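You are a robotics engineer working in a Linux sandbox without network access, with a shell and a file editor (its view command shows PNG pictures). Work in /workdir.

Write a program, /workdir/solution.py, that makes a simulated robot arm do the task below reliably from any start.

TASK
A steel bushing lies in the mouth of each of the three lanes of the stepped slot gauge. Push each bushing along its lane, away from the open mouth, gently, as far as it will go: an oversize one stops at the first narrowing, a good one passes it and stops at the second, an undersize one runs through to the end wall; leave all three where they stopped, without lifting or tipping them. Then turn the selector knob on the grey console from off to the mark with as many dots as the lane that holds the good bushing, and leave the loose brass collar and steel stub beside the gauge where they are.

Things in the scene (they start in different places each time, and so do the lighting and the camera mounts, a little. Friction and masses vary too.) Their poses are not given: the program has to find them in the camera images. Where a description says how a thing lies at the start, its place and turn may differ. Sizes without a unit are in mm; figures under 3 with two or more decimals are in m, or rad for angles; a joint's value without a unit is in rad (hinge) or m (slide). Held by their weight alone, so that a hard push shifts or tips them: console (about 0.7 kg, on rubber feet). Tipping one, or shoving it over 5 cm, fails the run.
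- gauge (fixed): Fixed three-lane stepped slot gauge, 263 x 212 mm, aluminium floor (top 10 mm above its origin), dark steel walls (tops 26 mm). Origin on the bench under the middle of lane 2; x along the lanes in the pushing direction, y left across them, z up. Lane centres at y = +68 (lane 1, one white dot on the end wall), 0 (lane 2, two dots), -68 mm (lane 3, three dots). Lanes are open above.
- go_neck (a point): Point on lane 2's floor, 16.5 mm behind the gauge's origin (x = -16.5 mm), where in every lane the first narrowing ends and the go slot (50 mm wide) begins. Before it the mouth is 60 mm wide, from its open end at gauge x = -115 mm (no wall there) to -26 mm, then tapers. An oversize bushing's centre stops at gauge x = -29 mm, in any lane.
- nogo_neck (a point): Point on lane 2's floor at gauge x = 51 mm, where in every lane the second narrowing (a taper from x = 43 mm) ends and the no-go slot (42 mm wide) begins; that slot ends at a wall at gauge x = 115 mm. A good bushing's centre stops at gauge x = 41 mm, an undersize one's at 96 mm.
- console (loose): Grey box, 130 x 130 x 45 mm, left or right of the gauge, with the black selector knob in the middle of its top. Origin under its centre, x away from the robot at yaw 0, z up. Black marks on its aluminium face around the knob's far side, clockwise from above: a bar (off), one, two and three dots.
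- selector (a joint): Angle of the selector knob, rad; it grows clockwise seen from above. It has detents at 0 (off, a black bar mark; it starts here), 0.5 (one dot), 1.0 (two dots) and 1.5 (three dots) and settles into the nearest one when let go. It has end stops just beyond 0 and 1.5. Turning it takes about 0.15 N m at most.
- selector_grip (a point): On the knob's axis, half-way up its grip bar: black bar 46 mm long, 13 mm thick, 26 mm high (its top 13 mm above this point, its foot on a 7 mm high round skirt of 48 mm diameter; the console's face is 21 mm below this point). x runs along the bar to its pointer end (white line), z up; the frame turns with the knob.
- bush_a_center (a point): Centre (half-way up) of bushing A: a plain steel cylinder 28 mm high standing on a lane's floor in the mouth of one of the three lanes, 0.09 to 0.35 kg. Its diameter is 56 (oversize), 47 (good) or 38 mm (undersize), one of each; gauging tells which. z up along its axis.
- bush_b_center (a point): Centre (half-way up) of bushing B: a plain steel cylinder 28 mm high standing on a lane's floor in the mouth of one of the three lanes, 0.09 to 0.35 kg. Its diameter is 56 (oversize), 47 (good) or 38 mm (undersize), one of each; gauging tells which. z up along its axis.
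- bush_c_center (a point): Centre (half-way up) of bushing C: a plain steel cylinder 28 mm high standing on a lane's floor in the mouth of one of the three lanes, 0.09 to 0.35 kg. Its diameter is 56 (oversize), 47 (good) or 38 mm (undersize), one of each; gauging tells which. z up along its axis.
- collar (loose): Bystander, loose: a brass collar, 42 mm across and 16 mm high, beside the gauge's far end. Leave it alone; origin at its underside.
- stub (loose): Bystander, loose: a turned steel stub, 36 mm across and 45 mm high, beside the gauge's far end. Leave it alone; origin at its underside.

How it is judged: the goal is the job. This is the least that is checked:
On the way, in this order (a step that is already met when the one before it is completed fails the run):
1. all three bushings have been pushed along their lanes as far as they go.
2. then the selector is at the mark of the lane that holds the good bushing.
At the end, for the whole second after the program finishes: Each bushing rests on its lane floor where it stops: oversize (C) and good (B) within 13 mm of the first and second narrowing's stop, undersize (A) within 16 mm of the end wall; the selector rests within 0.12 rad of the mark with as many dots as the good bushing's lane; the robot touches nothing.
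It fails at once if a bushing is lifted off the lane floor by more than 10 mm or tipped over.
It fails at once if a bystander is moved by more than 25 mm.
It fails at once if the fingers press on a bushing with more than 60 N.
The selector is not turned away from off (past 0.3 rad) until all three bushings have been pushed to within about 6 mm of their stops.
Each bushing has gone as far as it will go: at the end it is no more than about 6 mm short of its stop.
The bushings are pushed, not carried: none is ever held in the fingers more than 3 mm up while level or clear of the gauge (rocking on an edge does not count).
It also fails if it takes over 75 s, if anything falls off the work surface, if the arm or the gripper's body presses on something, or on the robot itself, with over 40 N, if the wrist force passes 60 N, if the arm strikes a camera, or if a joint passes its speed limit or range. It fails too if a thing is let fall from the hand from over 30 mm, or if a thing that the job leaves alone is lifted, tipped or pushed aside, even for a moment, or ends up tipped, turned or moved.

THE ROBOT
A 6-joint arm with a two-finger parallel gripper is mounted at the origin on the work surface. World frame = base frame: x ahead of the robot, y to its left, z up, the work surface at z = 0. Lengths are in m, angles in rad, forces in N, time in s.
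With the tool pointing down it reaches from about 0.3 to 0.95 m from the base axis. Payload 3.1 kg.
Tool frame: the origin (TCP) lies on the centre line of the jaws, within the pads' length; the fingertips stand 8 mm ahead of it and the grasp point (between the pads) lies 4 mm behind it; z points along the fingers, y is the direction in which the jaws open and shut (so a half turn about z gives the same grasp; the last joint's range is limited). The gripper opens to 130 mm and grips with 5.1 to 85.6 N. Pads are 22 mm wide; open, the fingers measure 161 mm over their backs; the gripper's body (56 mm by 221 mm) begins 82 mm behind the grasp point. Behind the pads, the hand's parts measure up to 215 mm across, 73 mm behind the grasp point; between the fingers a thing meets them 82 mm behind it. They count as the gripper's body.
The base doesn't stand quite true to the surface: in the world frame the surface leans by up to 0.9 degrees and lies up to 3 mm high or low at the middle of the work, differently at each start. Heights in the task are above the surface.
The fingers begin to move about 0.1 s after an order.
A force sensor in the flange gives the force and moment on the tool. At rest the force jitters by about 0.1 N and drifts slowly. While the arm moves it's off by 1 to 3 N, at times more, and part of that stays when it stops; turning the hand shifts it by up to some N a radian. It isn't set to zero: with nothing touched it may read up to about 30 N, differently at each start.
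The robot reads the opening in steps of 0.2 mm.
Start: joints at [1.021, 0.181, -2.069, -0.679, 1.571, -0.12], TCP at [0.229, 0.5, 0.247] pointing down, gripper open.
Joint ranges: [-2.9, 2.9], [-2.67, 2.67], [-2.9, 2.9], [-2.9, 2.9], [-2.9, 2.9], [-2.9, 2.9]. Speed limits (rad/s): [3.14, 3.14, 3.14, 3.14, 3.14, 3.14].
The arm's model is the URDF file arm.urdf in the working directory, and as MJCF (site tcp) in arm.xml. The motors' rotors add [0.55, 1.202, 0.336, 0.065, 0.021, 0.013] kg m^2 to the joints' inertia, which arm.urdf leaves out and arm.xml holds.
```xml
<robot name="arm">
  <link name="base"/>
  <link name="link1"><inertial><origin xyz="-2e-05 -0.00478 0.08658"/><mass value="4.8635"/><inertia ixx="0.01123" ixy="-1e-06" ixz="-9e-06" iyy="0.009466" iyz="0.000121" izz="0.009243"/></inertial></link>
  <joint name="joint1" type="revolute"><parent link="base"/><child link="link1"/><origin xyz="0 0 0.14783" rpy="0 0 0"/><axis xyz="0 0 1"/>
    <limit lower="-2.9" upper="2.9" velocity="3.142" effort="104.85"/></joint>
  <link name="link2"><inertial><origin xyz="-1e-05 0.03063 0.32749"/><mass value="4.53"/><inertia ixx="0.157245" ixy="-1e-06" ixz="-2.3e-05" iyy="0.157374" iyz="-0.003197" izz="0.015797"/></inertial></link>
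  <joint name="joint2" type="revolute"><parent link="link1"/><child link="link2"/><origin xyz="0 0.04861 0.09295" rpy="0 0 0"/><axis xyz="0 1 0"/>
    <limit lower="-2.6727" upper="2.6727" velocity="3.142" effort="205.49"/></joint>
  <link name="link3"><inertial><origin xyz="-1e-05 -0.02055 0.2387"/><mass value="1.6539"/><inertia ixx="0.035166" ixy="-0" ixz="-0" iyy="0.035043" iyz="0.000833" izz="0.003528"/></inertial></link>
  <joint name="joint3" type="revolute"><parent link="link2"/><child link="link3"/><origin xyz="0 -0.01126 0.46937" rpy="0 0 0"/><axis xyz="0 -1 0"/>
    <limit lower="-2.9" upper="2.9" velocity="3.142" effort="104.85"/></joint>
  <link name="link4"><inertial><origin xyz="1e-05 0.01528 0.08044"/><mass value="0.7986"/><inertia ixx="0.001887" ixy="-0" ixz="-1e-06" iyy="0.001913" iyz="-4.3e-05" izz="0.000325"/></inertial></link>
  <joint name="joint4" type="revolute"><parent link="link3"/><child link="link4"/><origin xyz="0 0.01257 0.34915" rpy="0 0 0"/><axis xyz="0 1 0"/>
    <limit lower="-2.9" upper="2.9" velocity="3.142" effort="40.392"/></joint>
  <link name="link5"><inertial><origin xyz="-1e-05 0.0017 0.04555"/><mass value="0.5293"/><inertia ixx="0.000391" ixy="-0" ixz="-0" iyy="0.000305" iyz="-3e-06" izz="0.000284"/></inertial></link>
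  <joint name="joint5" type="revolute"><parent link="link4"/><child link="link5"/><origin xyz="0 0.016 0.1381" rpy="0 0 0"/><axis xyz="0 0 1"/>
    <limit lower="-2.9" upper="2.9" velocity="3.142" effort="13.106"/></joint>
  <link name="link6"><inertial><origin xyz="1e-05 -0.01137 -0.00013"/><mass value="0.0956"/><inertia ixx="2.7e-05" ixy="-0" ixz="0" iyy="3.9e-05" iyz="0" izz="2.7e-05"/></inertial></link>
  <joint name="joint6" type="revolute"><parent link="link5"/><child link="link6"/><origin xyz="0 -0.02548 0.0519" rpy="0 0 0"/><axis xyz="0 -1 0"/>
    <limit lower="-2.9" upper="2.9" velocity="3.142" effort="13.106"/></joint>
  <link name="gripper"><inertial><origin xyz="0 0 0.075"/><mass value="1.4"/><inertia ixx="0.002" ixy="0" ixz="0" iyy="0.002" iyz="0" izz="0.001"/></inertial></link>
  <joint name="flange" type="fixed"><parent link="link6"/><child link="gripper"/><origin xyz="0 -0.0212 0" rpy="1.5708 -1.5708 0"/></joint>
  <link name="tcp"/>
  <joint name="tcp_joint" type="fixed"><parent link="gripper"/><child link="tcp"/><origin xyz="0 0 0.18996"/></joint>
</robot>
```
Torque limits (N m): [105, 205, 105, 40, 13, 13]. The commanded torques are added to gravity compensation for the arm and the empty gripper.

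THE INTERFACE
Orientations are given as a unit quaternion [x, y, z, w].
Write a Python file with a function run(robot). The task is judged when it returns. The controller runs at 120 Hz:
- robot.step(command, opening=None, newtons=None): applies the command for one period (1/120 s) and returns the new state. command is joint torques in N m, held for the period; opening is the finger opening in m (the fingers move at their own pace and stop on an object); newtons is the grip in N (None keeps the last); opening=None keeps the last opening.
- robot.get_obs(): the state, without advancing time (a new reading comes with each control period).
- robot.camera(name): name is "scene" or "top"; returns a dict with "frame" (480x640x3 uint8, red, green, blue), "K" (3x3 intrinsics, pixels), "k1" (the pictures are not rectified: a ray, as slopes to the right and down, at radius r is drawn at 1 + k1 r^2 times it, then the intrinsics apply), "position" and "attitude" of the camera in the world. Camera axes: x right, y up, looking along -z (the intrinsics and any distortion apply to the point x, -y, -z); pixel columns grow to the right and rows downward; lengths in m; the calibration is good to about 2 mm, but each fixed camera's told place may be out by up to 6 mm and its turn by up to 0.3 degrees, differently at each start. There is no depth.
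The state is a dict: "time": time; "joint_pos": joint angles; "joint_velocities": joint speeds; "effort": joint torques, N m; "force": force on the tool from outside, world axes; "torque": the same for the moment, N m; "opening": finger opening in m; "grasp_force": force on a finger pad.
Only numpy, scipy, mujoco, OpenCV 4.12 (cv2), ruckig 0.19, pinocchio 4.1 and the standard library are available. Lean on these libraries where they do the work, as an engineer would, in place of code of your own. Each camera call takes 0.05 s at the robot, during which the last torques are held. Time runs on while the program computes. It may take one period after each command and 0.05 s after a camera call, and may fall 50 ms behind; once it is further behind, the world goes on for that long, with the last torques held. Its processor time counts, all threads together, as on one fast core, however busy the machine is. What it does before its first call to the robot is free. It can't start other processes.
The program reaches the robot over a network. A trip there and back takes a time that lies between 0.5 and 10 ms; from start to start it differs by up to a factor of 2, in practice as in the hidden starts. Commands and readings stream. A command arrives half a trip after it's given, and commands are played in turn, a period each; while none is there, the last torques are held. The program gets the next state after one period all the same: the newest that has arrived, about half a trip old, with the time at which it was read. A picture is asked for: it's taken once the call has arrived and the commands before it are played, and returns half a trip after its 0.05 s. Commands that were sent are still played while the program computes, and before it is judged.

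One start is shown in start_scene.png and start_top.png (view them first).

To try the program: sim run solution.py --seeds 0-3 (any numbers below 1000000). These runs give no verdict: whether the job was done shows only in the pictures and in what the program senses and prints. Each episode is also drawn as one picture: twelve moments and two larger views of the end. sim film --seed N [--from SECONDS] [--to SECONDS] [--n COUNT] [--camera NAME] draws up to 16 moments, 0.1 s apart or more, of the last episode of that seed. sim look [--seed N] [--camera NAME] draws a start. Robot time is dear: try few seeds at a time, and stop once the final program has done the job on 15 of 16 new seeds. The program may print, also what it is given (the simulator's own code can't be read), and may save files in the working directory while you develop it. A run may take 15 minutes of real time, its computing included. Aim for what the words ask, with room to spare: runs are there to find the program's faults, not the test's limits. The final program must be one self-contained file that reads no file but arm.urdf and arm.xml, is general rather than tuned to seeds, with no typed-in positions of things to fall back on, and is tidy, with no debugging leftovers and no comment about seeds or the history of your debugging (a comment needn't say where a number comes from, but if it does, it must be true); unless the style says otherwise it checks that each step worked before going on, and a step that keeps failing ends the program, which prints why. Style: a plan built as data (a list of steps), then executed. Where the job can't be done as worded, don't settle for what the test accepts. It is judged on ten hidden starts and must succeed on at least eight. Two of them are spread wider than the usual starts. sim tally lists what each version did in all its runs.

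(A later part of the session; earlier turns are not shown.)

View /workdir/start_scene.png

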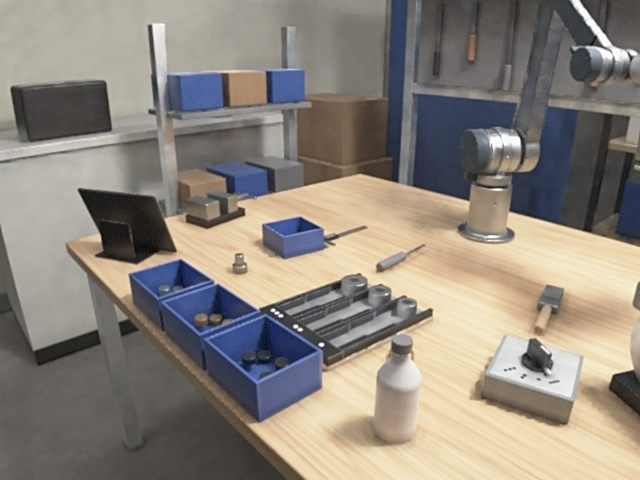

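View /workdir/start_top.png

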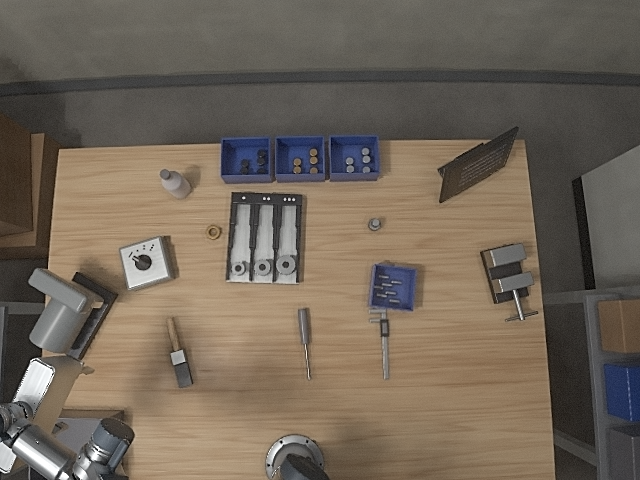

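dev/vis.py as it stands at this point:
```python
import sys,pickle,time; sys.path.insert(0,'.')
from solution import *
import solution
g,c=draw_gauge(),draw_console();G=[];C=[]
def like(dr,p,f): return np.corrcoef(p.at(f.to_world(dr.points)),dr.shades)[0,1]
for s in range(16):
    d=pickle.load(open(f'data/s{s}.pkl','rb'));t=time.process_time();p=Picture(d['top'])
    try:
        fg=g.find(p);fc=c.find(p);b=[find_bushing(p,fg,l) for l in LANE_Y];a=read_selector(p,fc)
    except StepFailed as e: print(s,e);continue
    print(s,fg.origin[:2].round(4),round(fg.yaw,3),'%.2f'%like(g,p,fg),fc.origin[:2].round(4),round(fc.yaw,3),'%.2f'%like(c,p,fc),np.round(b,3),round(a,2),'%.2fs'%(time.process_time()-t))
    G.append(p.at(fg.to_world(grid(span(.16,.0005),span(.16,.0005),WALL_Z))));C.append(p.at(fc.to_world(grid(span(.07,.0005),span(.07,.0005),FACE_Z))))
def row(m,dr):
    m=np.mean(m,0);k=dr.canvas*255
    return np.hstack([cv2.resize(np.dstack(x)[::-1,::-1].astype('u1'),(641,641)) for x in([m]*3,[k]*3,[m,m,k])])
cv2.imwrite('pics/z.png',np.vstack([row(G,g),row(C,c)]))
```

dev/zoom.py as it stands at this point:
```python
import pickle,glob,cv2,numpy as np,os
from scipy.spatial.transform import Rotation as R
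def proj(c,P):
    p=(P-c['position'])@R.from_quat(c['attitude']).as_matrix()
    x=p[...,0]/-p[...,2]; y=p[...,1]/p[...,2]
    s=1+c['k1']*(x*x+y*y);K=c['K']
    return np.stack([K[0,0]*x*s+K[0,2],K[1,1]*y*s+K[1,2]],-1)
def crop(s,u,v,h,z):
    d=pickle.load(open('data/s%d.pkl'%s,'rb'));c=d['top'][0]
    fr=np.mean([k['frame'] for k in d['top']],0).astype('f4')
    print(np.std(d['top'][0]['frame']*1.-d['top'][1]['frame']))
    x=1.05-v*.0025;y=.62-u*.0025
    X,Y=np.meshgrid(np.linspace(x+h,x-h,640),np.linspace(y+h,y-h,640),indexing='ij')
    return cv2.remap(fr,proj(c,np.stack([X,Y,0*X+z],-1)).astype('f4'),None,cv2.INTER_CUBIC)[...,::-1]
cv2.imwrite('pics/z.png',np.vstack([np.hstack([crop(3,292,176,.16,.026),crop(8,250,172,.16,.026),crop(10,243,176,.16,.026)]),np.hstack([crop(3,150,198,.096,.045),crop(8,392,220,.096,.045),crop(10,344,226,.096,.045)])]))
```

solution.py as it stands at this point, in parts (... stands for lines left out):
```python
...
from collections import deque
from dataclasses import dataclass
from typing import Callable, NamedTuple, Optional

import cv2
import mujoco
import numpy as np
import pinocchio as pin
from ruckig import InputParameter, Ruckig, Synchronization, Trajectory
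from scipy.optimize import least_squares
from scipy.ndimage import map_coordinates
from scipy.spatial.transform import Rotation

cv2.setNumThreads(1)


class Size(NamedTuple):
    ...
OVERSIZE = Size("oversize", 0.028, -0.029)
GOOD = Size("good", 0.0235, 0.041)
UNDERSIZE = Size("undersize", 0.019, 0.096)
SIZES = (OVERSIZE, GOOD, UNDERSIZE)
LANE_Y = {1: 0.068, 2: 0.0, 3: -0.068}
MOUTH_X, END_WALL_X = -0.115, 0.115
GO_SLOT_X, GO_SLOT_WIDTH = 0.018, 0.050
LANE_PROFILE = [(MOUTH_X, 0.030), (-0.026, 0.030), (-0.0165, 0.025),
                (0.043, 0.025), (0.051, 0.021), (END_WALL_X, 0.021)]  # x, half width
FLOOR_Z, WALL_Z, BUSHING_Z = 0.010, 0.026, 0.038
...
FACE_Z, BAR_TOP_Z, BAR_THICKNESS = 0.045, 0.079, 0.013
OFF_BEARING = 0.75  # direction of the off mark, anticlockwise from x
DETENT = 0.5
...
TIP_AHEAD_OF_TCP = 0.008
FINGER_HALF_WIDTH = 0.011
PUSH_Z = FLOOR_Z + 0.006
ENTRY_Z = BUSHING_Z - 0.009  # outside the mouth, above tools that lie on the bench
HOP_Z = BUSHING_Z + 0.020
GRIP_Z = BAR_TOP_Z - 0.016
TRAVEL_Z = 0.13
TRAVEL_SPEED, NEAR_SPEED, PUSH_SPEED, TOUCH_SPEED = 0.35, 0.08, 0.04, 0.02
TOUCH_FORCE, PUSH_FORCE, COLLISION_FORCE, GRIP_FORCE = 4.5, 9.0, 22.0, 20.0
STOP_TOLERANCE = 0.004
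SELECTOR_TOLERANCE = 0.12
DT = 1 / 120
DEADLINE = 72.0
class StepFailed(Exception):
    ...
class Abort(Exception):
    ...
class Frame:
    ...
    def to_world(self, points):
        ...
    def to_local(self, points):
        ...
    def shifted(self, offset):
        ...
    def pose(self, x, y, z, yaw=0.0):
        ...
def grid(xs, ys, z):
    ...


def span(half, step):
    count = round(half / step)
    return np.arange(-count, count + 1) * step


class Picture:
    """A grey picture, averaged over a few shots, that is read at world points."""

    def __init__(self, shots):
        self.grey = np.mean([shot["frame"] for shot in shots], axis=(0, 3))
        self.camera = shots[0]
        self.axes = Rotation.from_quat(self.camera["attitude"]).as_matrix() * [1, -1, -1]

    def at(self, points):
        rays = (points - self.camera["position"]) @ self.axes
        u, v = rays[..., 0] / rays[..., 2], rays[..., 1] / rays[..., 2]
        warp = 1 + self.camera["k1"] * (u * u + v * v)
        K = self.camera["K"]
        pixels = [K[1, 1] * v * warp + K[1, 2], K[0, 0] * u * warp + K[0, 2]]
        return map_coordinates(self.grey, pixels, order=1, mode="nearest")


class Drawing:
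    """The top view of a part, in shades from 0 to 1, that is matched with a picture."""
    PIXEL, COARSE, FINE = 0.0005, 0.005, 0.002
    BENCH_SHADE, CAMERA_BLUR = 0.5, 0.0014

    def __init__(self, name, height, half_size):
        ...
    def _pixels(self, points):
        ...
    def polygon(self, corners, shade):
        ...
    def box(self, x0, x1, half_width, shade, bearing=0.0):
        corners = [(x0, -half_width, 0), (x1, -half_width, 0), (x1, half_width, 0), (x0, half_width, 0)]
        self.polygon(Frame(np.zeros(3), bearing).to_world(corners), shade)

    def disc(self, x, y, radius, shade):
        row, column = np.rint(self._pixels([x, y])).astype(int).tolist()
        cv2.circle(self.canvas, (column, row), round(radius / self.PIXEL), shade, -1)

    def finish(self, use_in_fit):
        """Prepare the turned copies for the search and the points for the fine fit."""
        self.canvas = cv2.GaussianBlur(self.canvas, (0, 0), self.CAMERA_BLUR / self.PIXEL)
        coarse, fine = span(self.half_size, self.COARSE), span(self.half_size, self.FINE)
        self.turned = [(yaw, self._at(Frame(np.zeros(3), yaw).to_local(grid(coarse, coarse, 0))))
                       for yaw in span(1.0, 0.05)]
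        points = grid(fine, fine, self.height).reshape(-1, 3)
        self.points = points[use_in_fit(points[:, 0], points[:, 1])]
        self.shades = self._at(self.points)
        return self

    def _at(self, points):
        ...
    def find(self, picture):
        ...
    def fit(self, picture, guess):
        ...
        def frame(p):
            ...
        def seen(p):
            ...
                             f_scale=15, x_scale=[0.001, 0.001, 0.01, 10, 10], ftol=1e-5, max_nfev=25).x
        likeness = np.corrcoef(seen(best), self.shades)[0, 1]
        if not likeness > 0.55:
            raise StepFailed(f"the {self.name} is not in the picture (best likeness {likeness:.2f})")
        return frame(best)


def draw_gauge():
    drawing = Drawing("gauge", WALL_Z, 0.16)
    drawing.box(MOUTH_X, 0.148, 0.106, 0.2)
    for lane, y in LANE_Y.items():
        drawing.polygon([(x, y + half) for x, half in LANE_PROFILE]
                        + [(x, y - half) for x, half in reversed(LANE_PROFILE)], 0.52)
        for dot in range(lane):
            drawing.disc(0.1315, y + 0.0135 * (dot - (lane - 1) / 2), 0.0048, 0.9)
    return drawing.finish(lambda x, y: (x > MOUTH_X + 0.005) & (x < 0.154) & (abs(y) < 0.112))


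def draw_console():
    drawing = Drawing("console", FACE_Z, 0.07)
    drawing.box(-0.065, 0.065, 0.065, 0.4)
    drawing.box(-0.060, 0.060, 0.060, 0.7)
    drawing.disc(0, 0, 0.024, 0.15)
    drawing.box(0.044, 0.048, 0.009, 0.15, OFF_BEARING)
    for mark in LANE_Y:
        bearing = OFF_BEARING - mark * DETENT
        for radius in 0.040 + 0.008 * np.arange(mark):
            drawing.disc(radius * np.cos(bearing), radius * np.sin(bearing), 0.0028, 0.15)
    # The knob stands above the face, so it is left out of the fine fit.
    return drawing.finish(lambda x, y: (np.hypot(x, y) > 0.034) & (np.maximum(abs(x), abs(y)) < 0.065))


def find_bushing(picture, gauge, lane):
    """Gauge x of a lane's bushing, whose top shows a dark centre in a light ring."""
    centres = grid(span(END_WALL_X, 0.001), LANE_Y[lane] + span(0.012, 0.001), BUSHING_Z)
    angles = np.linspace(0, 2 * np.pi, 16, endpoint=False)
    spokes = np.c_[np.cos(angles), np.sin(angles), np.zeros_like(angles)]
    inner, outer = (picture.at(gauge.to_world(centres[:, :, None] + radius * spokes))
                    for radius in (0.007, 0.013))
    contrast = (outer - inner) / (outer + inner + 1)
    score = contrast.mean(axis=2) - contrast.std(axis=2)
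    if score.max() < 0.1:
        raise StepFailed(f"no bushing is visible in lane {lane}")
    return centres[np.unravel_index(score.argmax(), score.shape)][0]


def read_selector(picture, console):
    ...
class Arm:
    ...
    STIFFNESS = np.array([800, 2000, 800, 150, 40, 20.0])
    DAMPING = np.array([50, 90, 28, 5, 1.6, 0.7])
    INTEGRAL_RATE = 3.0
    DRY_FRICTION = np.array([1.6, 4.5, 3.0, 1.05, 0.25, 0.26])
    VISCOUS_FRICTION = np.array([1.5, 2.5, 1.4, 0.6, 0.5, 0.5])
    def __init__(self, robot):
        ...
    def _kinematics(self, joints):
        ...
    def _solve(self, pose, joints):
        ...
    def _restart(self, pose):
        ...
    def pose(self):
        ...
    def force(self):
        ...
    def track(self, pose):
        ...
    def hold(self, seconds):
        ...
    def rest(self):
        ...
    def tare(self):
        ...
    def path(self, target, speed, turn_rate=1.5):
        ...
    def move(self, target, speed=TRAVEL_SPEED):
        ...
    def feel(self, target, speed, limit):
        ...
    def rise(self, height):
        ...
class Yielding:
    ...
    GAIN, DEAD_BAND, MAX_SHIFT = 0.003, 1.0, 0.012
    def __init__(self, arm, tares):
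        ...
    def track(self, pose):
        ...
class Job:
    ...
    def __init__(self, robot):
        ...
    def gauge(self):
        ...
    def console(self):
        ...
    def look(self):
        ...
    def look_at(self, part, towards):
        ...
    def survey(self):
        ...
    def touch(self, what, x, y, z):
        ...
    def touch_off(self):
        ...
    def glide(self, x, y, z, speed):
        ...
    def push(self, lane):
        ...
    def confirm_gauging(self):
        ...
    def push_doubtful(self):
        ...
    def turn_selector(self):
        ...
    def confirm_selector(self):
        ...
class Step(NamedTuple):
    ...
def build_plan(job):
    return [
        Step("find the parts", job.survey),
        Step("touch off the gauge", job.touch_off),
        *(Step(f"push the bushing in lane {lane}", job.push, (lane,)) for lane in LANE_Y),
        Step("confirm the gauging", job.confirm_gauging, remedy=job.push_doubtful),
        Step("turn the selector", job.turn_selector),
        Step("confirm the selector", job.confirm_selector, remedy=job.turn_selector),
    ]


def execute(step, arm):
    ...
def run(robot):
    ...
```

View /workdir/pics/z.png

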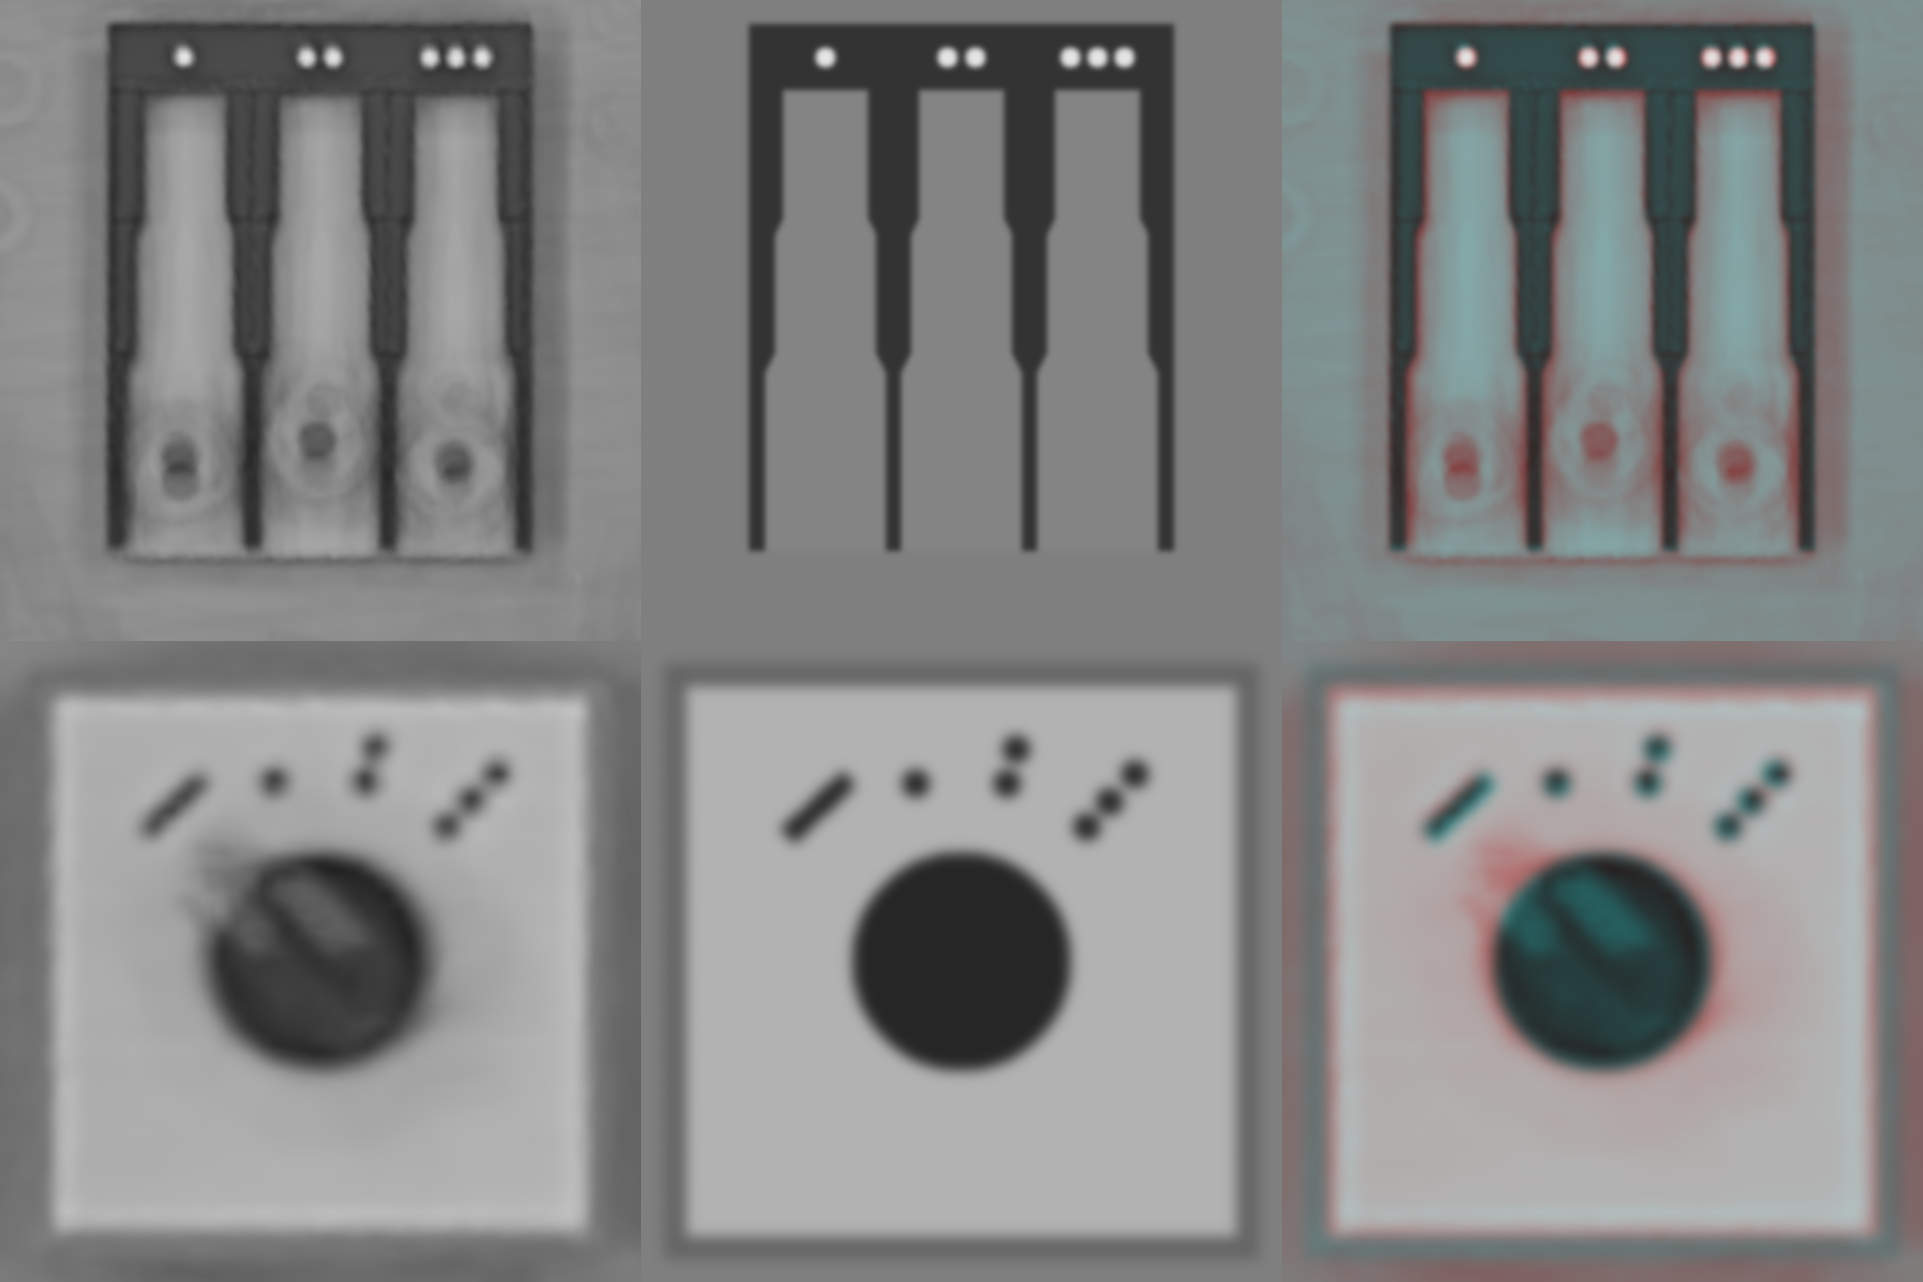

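```bash
cd /workdir; python - <<'E'
s=open('solution.py').read()
a=s.index('    def finish(self'); b=s.index('def draw_gauge')
s=s[:a]+'''    def finish(self, is_trusted):
        """Blur the drawing as the camera does, and mark where it holds in any light."""
        self.canvas = cv2.GaussianBlur(self.canvas, (0, 0), self.CAMERA_BLUR / self.PIXEL)
        coarse, fine = span(self.half_size, self.COARSE), span(self.half_size, self.FINE)
        self.turned = [(yaw, self._at(Frame(np.zeros(3), yaw).to_local(grid(coarse, coarse, 0))))
                       for yaw in span(1.0, 0.06)]
        self.points = grid(fine, fine, self.height)
        self.trusted = is_trusted(self.points[..., 0], self.points[..., 1])
        self.detail = self._detail(self._at(self.points))
        return self

    def _at(self, points):
        return map_coordinates(self.canvas, np.moveaxis(self._pixels(points), -1, 0),
                               order=1, cval=self.BENCH_SHADE)

    def _detail(self, view):
        """The trusted pixels of a view, less its broad shading, as a unit vector."""
        total, weight = (cv2.GaussianBlur(layer.astype(float), (0, 0), self.SHADING / self.FINE)[self.trusted]
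                         for layer in (view * self.trusted, self.trusted))
        detail = view[self.trusted] - total / weight
        return detail / (np.linalg.norm(detail) + 1e-9)

    def find(self, picture):
        """Search the bench within the arm's reach for the part; return its frame."""
        bench = grid(np.arange(0.18, 0.98, self.COARSE), span(0.62, self.COARSE), self.height)
        view = picture.at(bench).astype(np.float32)
        guesses = []
        for yaw, template in self.turned:
            _, score, _, (column, row) = cv2.minMaxLoc(cv2.matchTemplate(view, template, cv2.TM_CCOEFF_NORMED))
            middle = len(template) // 2
            guesses.append((score, [*bench[row + middle, column + middle, :2], yaw]))
        for _, guess in sorted(guesses, reverse=True)[:8]:
            frame, likeness = self.fit(picture, guess)
            if likeness > self.MIN_LIKENESS:
                return frame
        raise StepFailed(f"the {self.name} is not in the picture")

    def fit(self, picture, guess):
        """Refine a guess (x, y, yaw); return the frame and its correlation with the drawing."""
        def frame(place):
            return Frame(np.array([place[0], place[1], 0.0]), place[2])

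        def mismatch(place):
            return self._detail(picture.at(frame(place).to_world(self.points))) - self.detail

        best = least_squares(mismatch, guess, x_scale=[0.001, 0.001, 0.01], ftol=1e-5, max_nfev=25)
        return frame(best.x), 1 - best.cost


'''+s[b:]
s=s.replace("BENCH_SHADE, CAMERA_BLUR = 0.5, 0.0014","CAMERA_BLUR, SHADING = 0.0014, 0.008\n    BENCH_SHADE, MIN_LIKENESS = 0.5, 0.5")
s=s.replace("drawing.box(-0.060, 0.060, 0.060, 0.7)","drawing.box(-0.058, 0.058, 0.058, 0.7)").replace("drawing.box(0.044, 0.048, 0.009","drawing.box(0.0452, 0.0484, 0.009").replace("0.0028, 0.15","0.0025, 0.15").replace("0.065, 0.065, 0.4)","0.065, 0.065, 0.47)")
s=s.replace("0.0135 * (dot","0.013 * (dot").replace("0.0048, 0.9","0.0045, 0.9")
s=s.replace('''    # The knob stands above the face, so it is left out of the fine fit.
    return drawing.finish(lambda x, y: (np.hypot(x, y) > 0.034) & (np.maximum(abs(x), abs(y)) < 0.065))''','''    # The knob stands above the face and the rim changes with the light: the marks are what counts.
    return drawing.finish(lambda x, y: (np.hypot(x, y) > 0.034) & (x > 0.012) & (np.maximum(x, abs(y)) < 0.053))''')
open('solution.py','w').write(s)
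s=open('dev/vis.py').read()
s=s.replace("def like(dr,p,f): return np.corrcoef(p.at(f.to_world(dr.points)),dr.shades)[0,1]","""def like(dr,p,f):
    bench = grid(np.arange(0.18, 0.98, dr.COARSE), span(0.62, dr.COARSE), dr.height);v=p.at(bench).astype('f4')
    A=np.array([cv2.matchTemplate(v,t,cv2.TM_CCOEFF_NORMED) for _,t in dr.turned]);M=A.max(0);k,r,c=np.unravel_index(A.argmax(),A.shape);m=M.max();M[max(0,r-5):r+6,max(0,c-5):c+6]=0
    print('[%.2f/%.2f dy%+.2f]'%(m,M.max(),dr.turned[k][0]-f.yaw),end=' ')
    return dr.fit(p,[*f.origin[:2],f.yaw])[1]""")
open('dev/vis.py','w').write(s)
E
python dev/vis.py
```

```text
[0.79/0.66 dy-0.00] [0.82/0.55 dy-0.02] 0 [ 0.5677 -0.0688] -0.176 0.71 [ 0.5229 -0.3266] -0.044 0.94 [-0.073 -0.075 -0.041] -0.08 1.16s
[0.72/0.60 dy+0.01] [0.77/0.50 dy-0.05] 1 [0.5122 0.0961] 0.227 0.66 [0.4092 0.3436] -0.135 0.92 [-0.076 -0.069 -0.075] -0.02 1.16s
[0.66/0.56 dy+0.02] [0.72/0.52 dy-0.02] 2 [0.6044 0.0394] -0.195 0.56 [ 0.5404 -0.2307] -0.098 0.94 [-0.069 -0.078 -0.075] -0.06 1.21s
[0.73/0.60 dy+0.02] [0.77/0.47 dy-0.01] 3 [ 0.5961 -0.1085] 0.042 0.68 [0.5527 0.2413] -0.294 0.94 [-0.083 -0.067 -0.075] -0.02 1.20s
[0.81/0.64 dy-0.03] [0.87/0.51 dy+0.00] 4 [ 0.5684 -0.0353] -0.215 0.83 [0.5221 0.2603] 0.119 0.95 [-0.068 -0.062 -0.072] -0.02 1.00s
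[0.78/0.66 dy-0.01] [0.80/0.56 dy-0.03] 5 [ 0.6086 -0.0258] -0.109 0.75 [ 0.4985 -0.3559] 0.032 0.94 [-0.082 -0.077 -0.073] -0.02 0.99s
[0.80/0.69 dy+0.00] [0.89/0.52 dy+0.02] 6 [0.6155 0.1674] -0.121 0.77 [ 0.5445 -0.2048] 0.223 0.93 [-0.049 -0.074 -0.068] -0.06 0.97s
[0.63/0.51 dy+0.01] [0.75/0.55 dy+0.03] 7 [0.6068 0.0707] -0.129 0.55 [0.5428 0.3548] -0.208 0.93 [-0.074 -0.062 -0.04 ] 0.0 1.49s
[0.80/0.63 dy-0.00] [0.79/0.62 dy-0.02] 8 [ 0.6019 -0.0055] 0.06 0.71 [ 0.4967 -0.355 ] 0.016 0.89 [-0.081 -0.042 -0.071] -0.04 1.02s
[0.75/0.63 dy-0.02] [0.80/0.51 dy+0.02] 9 [0.5295 0.0439] 0.14 0.64 [0.4629 0.3721] -0.137 0.94 [-0.065 -0.06  -0.084] -0.02 1.37s
[0.78/0.64 dy-0.00] [0.87/0.50 dy+0.03] 10 [0.5932 0.0215] -0.179 0.70 [ 0.481  -0.2348] 0.211 0.94 [-0.071 -0.041 -0.07 ] -0.02 1.29s
[0.80/0.64 dy-0.00] [0.84/0.69 dy+0.05] 11 [ 0.5188 -0.0986] -0.235 0.73 [0.4908 0.212 ] -0.166 0.94 [-0.08  -0.06  -0.078] -0.04 1.17s
[0.70/0.53 dy-0.02] [0.83/0.50 dy+0.02] 12 [0.6205 0.0849] -0.164 0.61 [0.5997 0.3313] 0.102 0.90 [-0.067 -0.063 -0.082] -0.08 1.25s
[0.77/0.61 dy-0.00] [0.78/0.51 dy-0.04] 13 [ 0.5894 -0.075 ] -0.115 0.62 [ 0.5487 -0.4266] 0.161 0.94 [-0.082 -0.062 -0.083] -0.04 1.13s
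[0.71/0.57 dy-0.00] [0.71/0.47 dy+0.00] 14 [ 0.5528 -0.0192] 0.18 0.60 [ 0.4715 -0.3172] 0.24 0.93 [-0.069 -0.054 -0.068] -0.04 1.25s
[0.67/0.50 dy-0.02] [0.82/0.46 dy-0.01] 15 [0.5561 0.0943] -0.224 0.58 [ 0.4716 -0.2345] 0.248 0.93 [-0.065 -0.047 -0.07 ] 0.02 1.21s
```

```bash
cd /workdir; cat > dev/ov.py <<'E'
import sys,pickle,time; sys.path.insert(0,'.')
from solution import *
g=draw_gauge();I=[]
for s in map(int,sys.argv[1:]):
    p=Picture(pickle.load(open(f'data/s{s}.pkl','rb'))['top']);f=g.find(p)
    m=p.at(f.to_world(grid(span(.16,.0005),span(.16,.0005),WALL_Z))).astype('u1');m=np.dstack([m]*3)
    m[cv2.Canny((g.canvas>.36).astype('u1')*255,50,100)>0]=(0,0,255);I.append(m[::-1,::-1])
cv2.imwrite('pics/z.png',np.vstack([np.hstack(I[:3]),np.hstack(I[3:])]))
E
python dev/ov.py 7 2 15 14 12 13
```

View /workdir/pics/z.png

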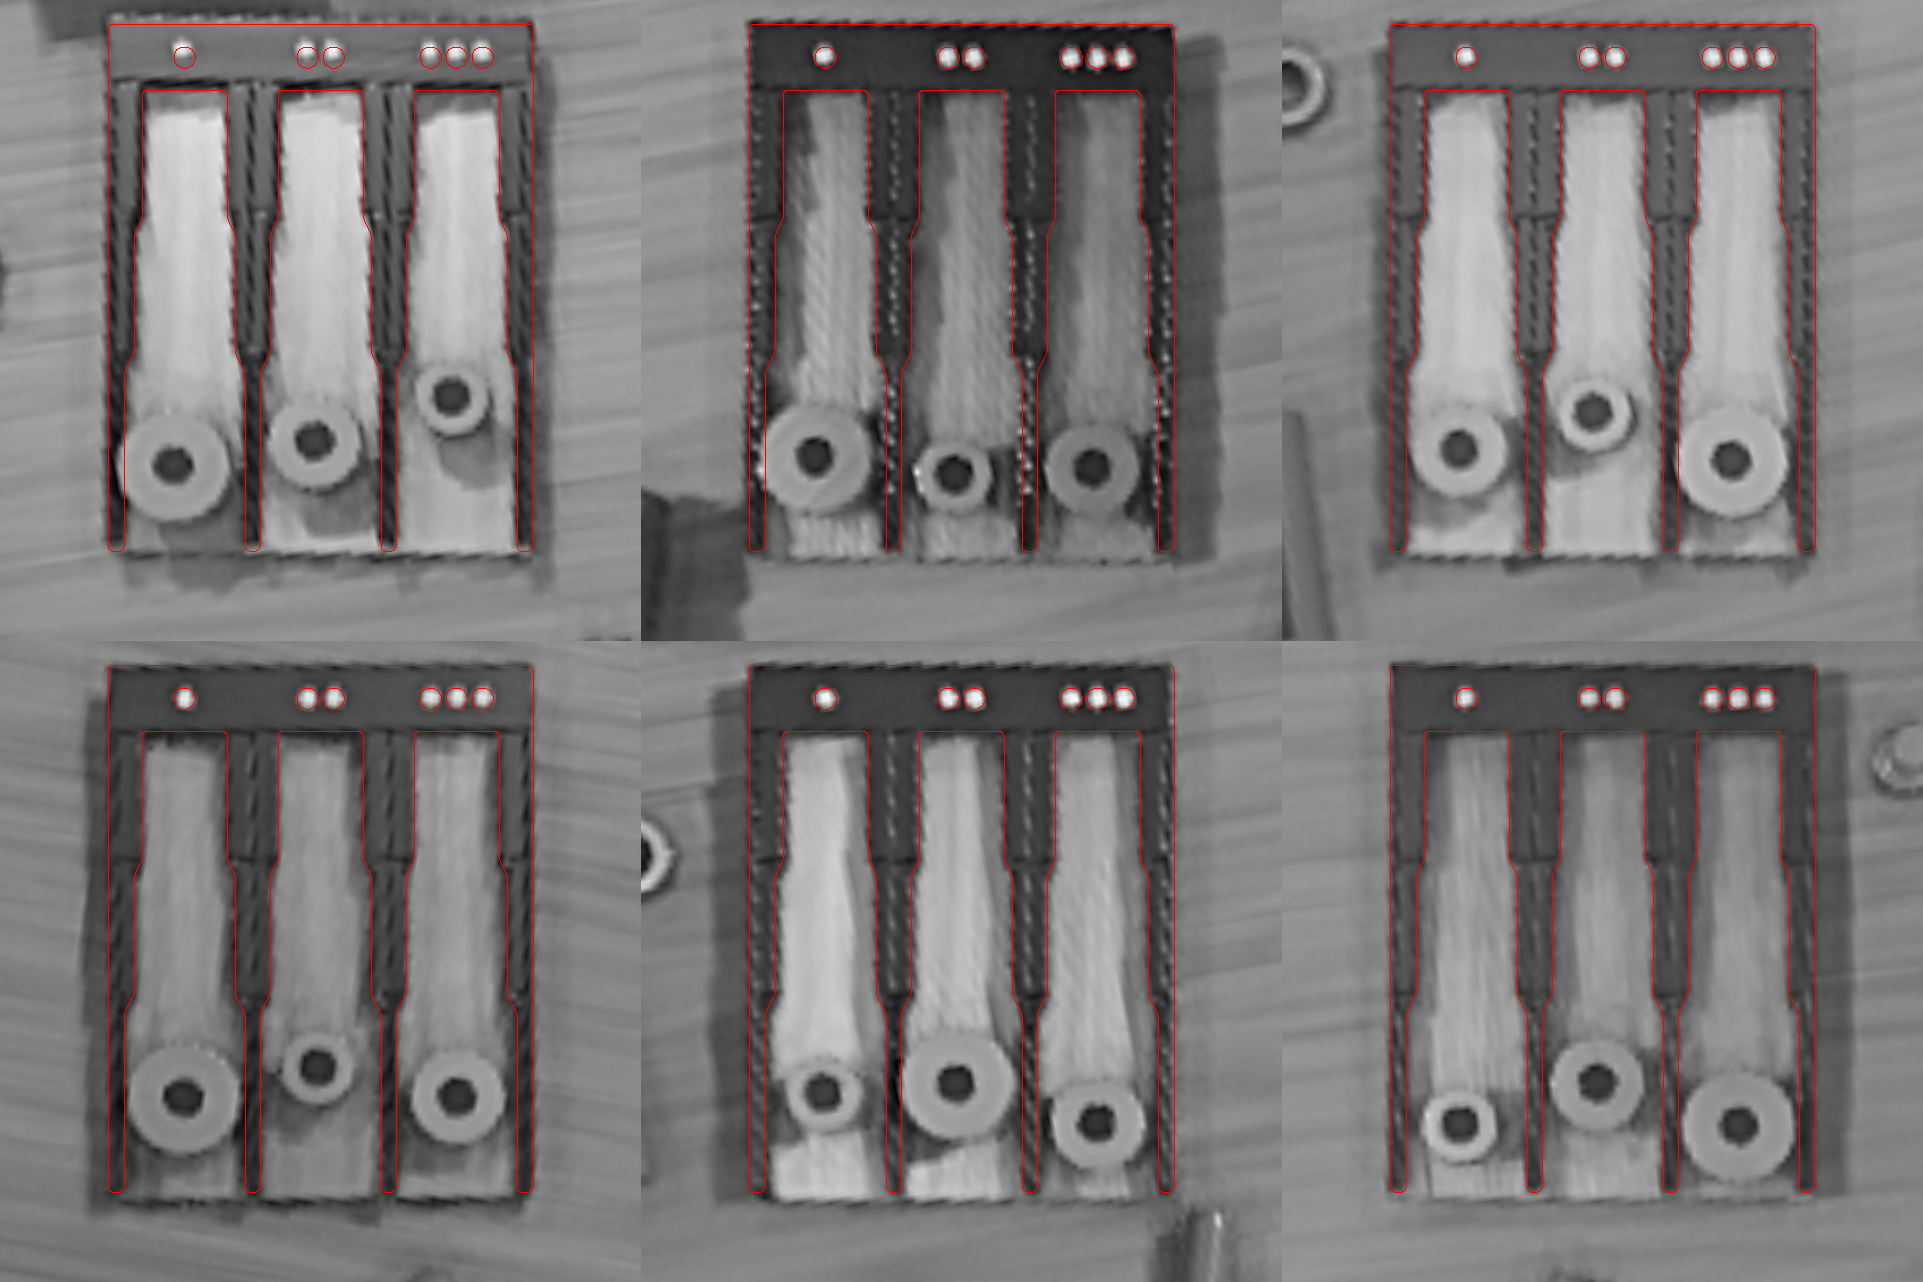

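```bash
cd /workdir; python - <<'E'
s=open('solution.py').read()
a=s.index('    def finish(self'); b=s.index('def draw_gauge')
s=s[:a]+'''    def finish(self, x0, x1, half_width, keep_out=0.0):
        """Blur the drawing as the camera does, and name the patch that holds its marks.

        The whole drawing serves for the search. Only the marks serve for the fine fit,
        since glare and shadows shift the other edges.
        """
        self.canvas = cv2.GaussianBlur(self.canvas, (0, 0), self.CAMERA_BLUR / self.PIXEL)
        coarse = span(self.half_size, self.COARSE)
        self.templates = [self._at(Frame(np.zeros(3), yaw).to_local(grid(coarse, coarse, 0)))
                          for yaw in self.YAWS]
        patch = grid(np.arange(x0, x1, self.FINE), span(half_width, self.FINE), self.height)
        self.patch = patch[np.hypot(patch[..., 0], patch[..., 1]) > keep_out]
        self.marks = contrast_pattern(self._at(self.patch))
        return self

    def _at(self, points):
        return map_coordinates(self.canvas, np.moveaxis(self._pixels(points), -1, 0),
                               order=1, cval=self.BENCH_SHADE)

    def find(self, picture):
        """Search the bench within the arm's reach for the part; return its frame."""
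        bench = grid(np.arange(0.18, 0.98, self.COARSE), span(0.62, self.COARSE), self.height)
        view = picture.at(bench).astype(np.float32)
        scores = np.array([cv2.matchTemplate(view, template, cv2.TM_CCOEFF_NORMED)
                           for template in self.templates])
        peaks = scores == maximum_filter(scores, size=5)
        middle = len(self.templates[0]) // 2
        for turn, row, column in np.argwhere(peaks)[np.argsort(-scores[peaks])[:8]]:
            frame, likeness = self.fit(picture, [*bench[row + middle, column + middle, :2], self.YAWS[turn]])
            if likeness > self.MIN_LIKENESS:
                return frame
        raise StepFailed(f"the {self.name} is not in the picture")

    def fit(self, picture, guess):
        """Refine a guess (x, y, yaw); return the frame and how well its marks correlate."""
        def frame(place):
            return Frame(np.array([place[0], place[1], 0.0]), place[2])

        def mismatch(place):
            return contrast_pattern(picture.at(frame(place).to_world(self.patch))) - self.marks

        nearby = guess + grid(span(0.012, 0.003), span(0.012, 0.003), 0).reshape(-1, 3)
        start = min(nearby, key=lambda place: np.linalg.norm(mismatch(place)))
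        best = least_squares(mismatch, start, x_scale=[0.001, 0.001, 0.01], ftol=1e-5, max_nfev=25)
        return frame(best.x), 1 - best.cost


'''+s[b:]
s=s.replace("PIXEL, COARSE, FINE = 0.0005, 0.005, 0.002\n    CAMERA_BLUR, SHADING = 0.0014, 0.008\n    BENCH_SHADE, MIN_LIKENESS = 0.5, 0.5","PIXEL, COARSE, FINE, CAMERA_BLUR = 0.0005, 0.005, 0.0015, 0.0014\n    BENCH_SHADE, MIN_LIKENESS = 0.5, 0.72\n    YAWS = span(1.0, 0.06)")
s=s.replace("import map_coordinates","import map_coordinates, maximum_filter")
s=s.replace('''class Picture:''','''def contrast_pattern(shades):
    """Shades with their brightness and contrast taken out."""
    pattern = shades - shades.mean()
    return pattern / (np.linalg.norm(pattern) + 1e-9)


class Picture:''')
s=s.replace("drawing.finish(lambda x, y: (x > MOUTH_X + 0.005) & (x < 0.154) & (abs(y) < 0.112))","drawing.finish(0.121, 0.143, 0.098)")
a=s.index("    # The knob stands above the face and"); b=s.index("\n\n\ndef find_bushing")
s=s[:a]+"    return drawing.finish(0.018, 0.053, 0.048, keep_out=0.036)"+s[b:]
s=s.replace("in 0.040 + 0.008","in 0.0405 + 0.008").replace("0.0452, 0.0484","0.0456, 0.0488")
open('solution.py','w').write(s)
s=open('dev/vis.py').read()
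s=s.replace("for _,t in dr.turned","for t in dr.templates").replace("dr.turned[k][0]","dr.YAWS[k]")
s+='''
m=np.mean(C,0)
for pr in (m[:,40:240].mean(1),m[30:90].mean(0)):
    g=abs(np.gradient(pr));x=span(70,.5)
    print([ (g[k]**3@x[k])/(g[k]**3).sum() for k in (abs(x+58)<4,abs(x-58)<4)])
'''
open('dev/vis.py','w').write(s)
E
OMP_NUM_THREADS=1 python dev/vis.py
cat > dev/logged.py <<'E'
import pickle, numpy as np, sys, types
S=types.ModuleType('sol'); sys.modules['sol']=S
exec(open('solution.py').read(),S.__dict__)
def run(robot):
    log=[];pics=[];track=S.Arm.track;ex=S.execute;J=[];look=S.Job.look
    def t(self,p):
        track(self,p);o=self.state
        log.append(np.r_[o['time'],p,self.pose(),o['force'],o['torque'],o['opening'],o['grasp_force'],self.joints-o['joint_pos'],o['joint_velocities']])
    def l(self):
        J[:]=[self];p=look(self);pics.append(p.camera);return p
    def e(step,arm):
        ex(step,arm);j=J[0];print('  [%.1f] %s'%(arm.state['time'],step.name),(j.correction*1e3).round(1) if 'touch' in step.name else '',(j.seen_console.origin.round(4),round(j.seen_console.yaw,3)) if step.name in('find the parts','confirm the selector') else '')
    touch=S.Job.touch
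    def to(self,*a):
        r=touch(self,*a);print('   ',a[0],(r*1e3).round(1));return r
    S.Arm.track=t;S.execute=e;S.Job.look=l;S.Job.touch=to
    try: S.run(robot)
    finally:
        g=J[0].gauge;c=J[0].console;tag='%04x'%(hash(tuple(pics[0]['position']))&0xffff);print('log',tag)
        pickle.dump((np.array(log),pics,(g.origin,g.yaw),(c.origin,c.yaw)),open('data/log_%s.pkl'%tag,'wb'))
E
```

```text
[0.79/0.66 dy+0.00] [0.81/0.55 dy-0.02] 0 [ 0.568  -0.0679] -0.183 0.97 [ 0.5224 -0.3266] -0.038 0.95 [-0.073 -0.075 -0.041] -0.04 0.19s
[0.72/0.60 dy+0.02] [0.77/0.50 dy-0.05] 1 [0.512  0.0966] 0.224 0.97 [0.4089 0.3435] -0.13 0.91 [-0.076 -0.069 -0.075] 0.0 0.18s
[0.66/0.56 dy+0.03] [0.72/0.52 dy-0.03] 2 [0.6051 0.0413] -0.207 0.96 [ 0.54   -0.2307] -0.094 0.94 [-0.07  -0.078 -0.074] -0.04 0.19s
[0.73/0.60 dy+0.02] [0.77/0.47 dy-0.01] 3 [ 0.5962 -0.1081] 0.042 0.96 [0.5522 0.2414] -0.291 0.91 [-0.083 -0.067 -0.075] 0.0 0.20s
[0.81/0.64 dy-0.03] [0.87/0.51 dy+0.00] 4 [ 0.5684 -0.0354] -0.214 0.98 [0.5216 0.2605] 0.119 0.90 [-0.068 -0.062 -0.072] 0.02 0.19s
[0.78/0.66 dy-0.00] [0.80/0.56 dy-0.03] 5 [ 0.6089 -0.0249] -0.115 0.98 [ 0.4981 -0.356 ] 0.034 0.95 [-0.082 -0.078 -0.072] 0.0 0.19s
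[0.80/0.69 dy+0.00] [0.89/0.52 dy+0.02] 6 [0.6155 0.1677] -0.121 0.97 [ 0.5442 -0.2049] 0.224 0.93 [-0.049 -0.074 -0.068] -0.04 0.18s
[0.63/0.51 dy+0.02] [0.75/0.55 dy+0.02] 7 [0.611  0.0719] -0.137 0.93 [0.5424 0.3547] -0.201 0.94 [-0.078 -0.066 -0.043] 0.02 0.19s
[0.80/0.63 dy-0.00] [0.80/0.62 dy-0.02] 8 [ 0.6023 -0.0059] 0.062 0.97 [ 0.4965 -0.355 ] 0.016 0.88 [-0.081 -0.042 -0.072] -0.02 0.20s
[0.75/0.63 dy-0.02] [0.80/0.51 dy+0.01] 9 [0.5295 0.0447] 0.136 0.97 [0.4626 0.372 ] -0.131 0.93 [-0.066 -0.06  -0.083] -0.02 0.18s
[0.78/0.64 dy-0.00] [0.87/0.50 dy+0.03] 10 [0.5929 0.0218] -0.18 0.96 [ 0.4807 -0.2349] 0.213 0.94 [-0.07  -0.04  -0.069] 0.0 0.18s
[0.80/0.64 dy-0.01] [0.84/0.69 dy+0.05] 11 [ 0.5187 -0.0991] -0.233 0.97 [0.4904 0.2121] -0.166 0.94 [-0.08  -0.06  -0.078] -0.02 0.18s
[0.70/0.53 dy-0.02] [0.83/0.50 dy+0.02] 12 [0.6206 0.0845] -0.162 0.97 [0.5993 0.3315] 0.103 0.89 [-0.067 -0.063 -0.082] -0.04 0.18s
[0.77/0.61 dy-0.00] [0.78/0.51 dy-0.04] 13 [ 0.5897 -0.0744] -0.118 0.97 [ 0.5484 -0.4268] 0.163 0.94 [-0.083 -0.062 -0.083] -0.02 0.19s
[0.71/0.57 dy-0.01] [0.71/0.47 dy-0.00] 14 [ 0.5533 -0.0204] 0.187 0.97 [ 0.4711 -0.3173] 0.241 0.92 [-0.069 -0.054 -0.069] -0.02 0.19s
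[0.67/0.50 dy-0.01] [0.82/0.46 dy-0.01] 15 [0.5569 0.0952] -0.23 0.97 [ 0.4712 -0.2346] 0.248 0.87 [-0.066 -0.047 -0.07 ] 0.04 0.18s
[np.float64(-59.35723910568244), np.float64(58.185571225576226)]
[np.float64(-58.600131031930204), np.float64(59.25997113793949)]
```

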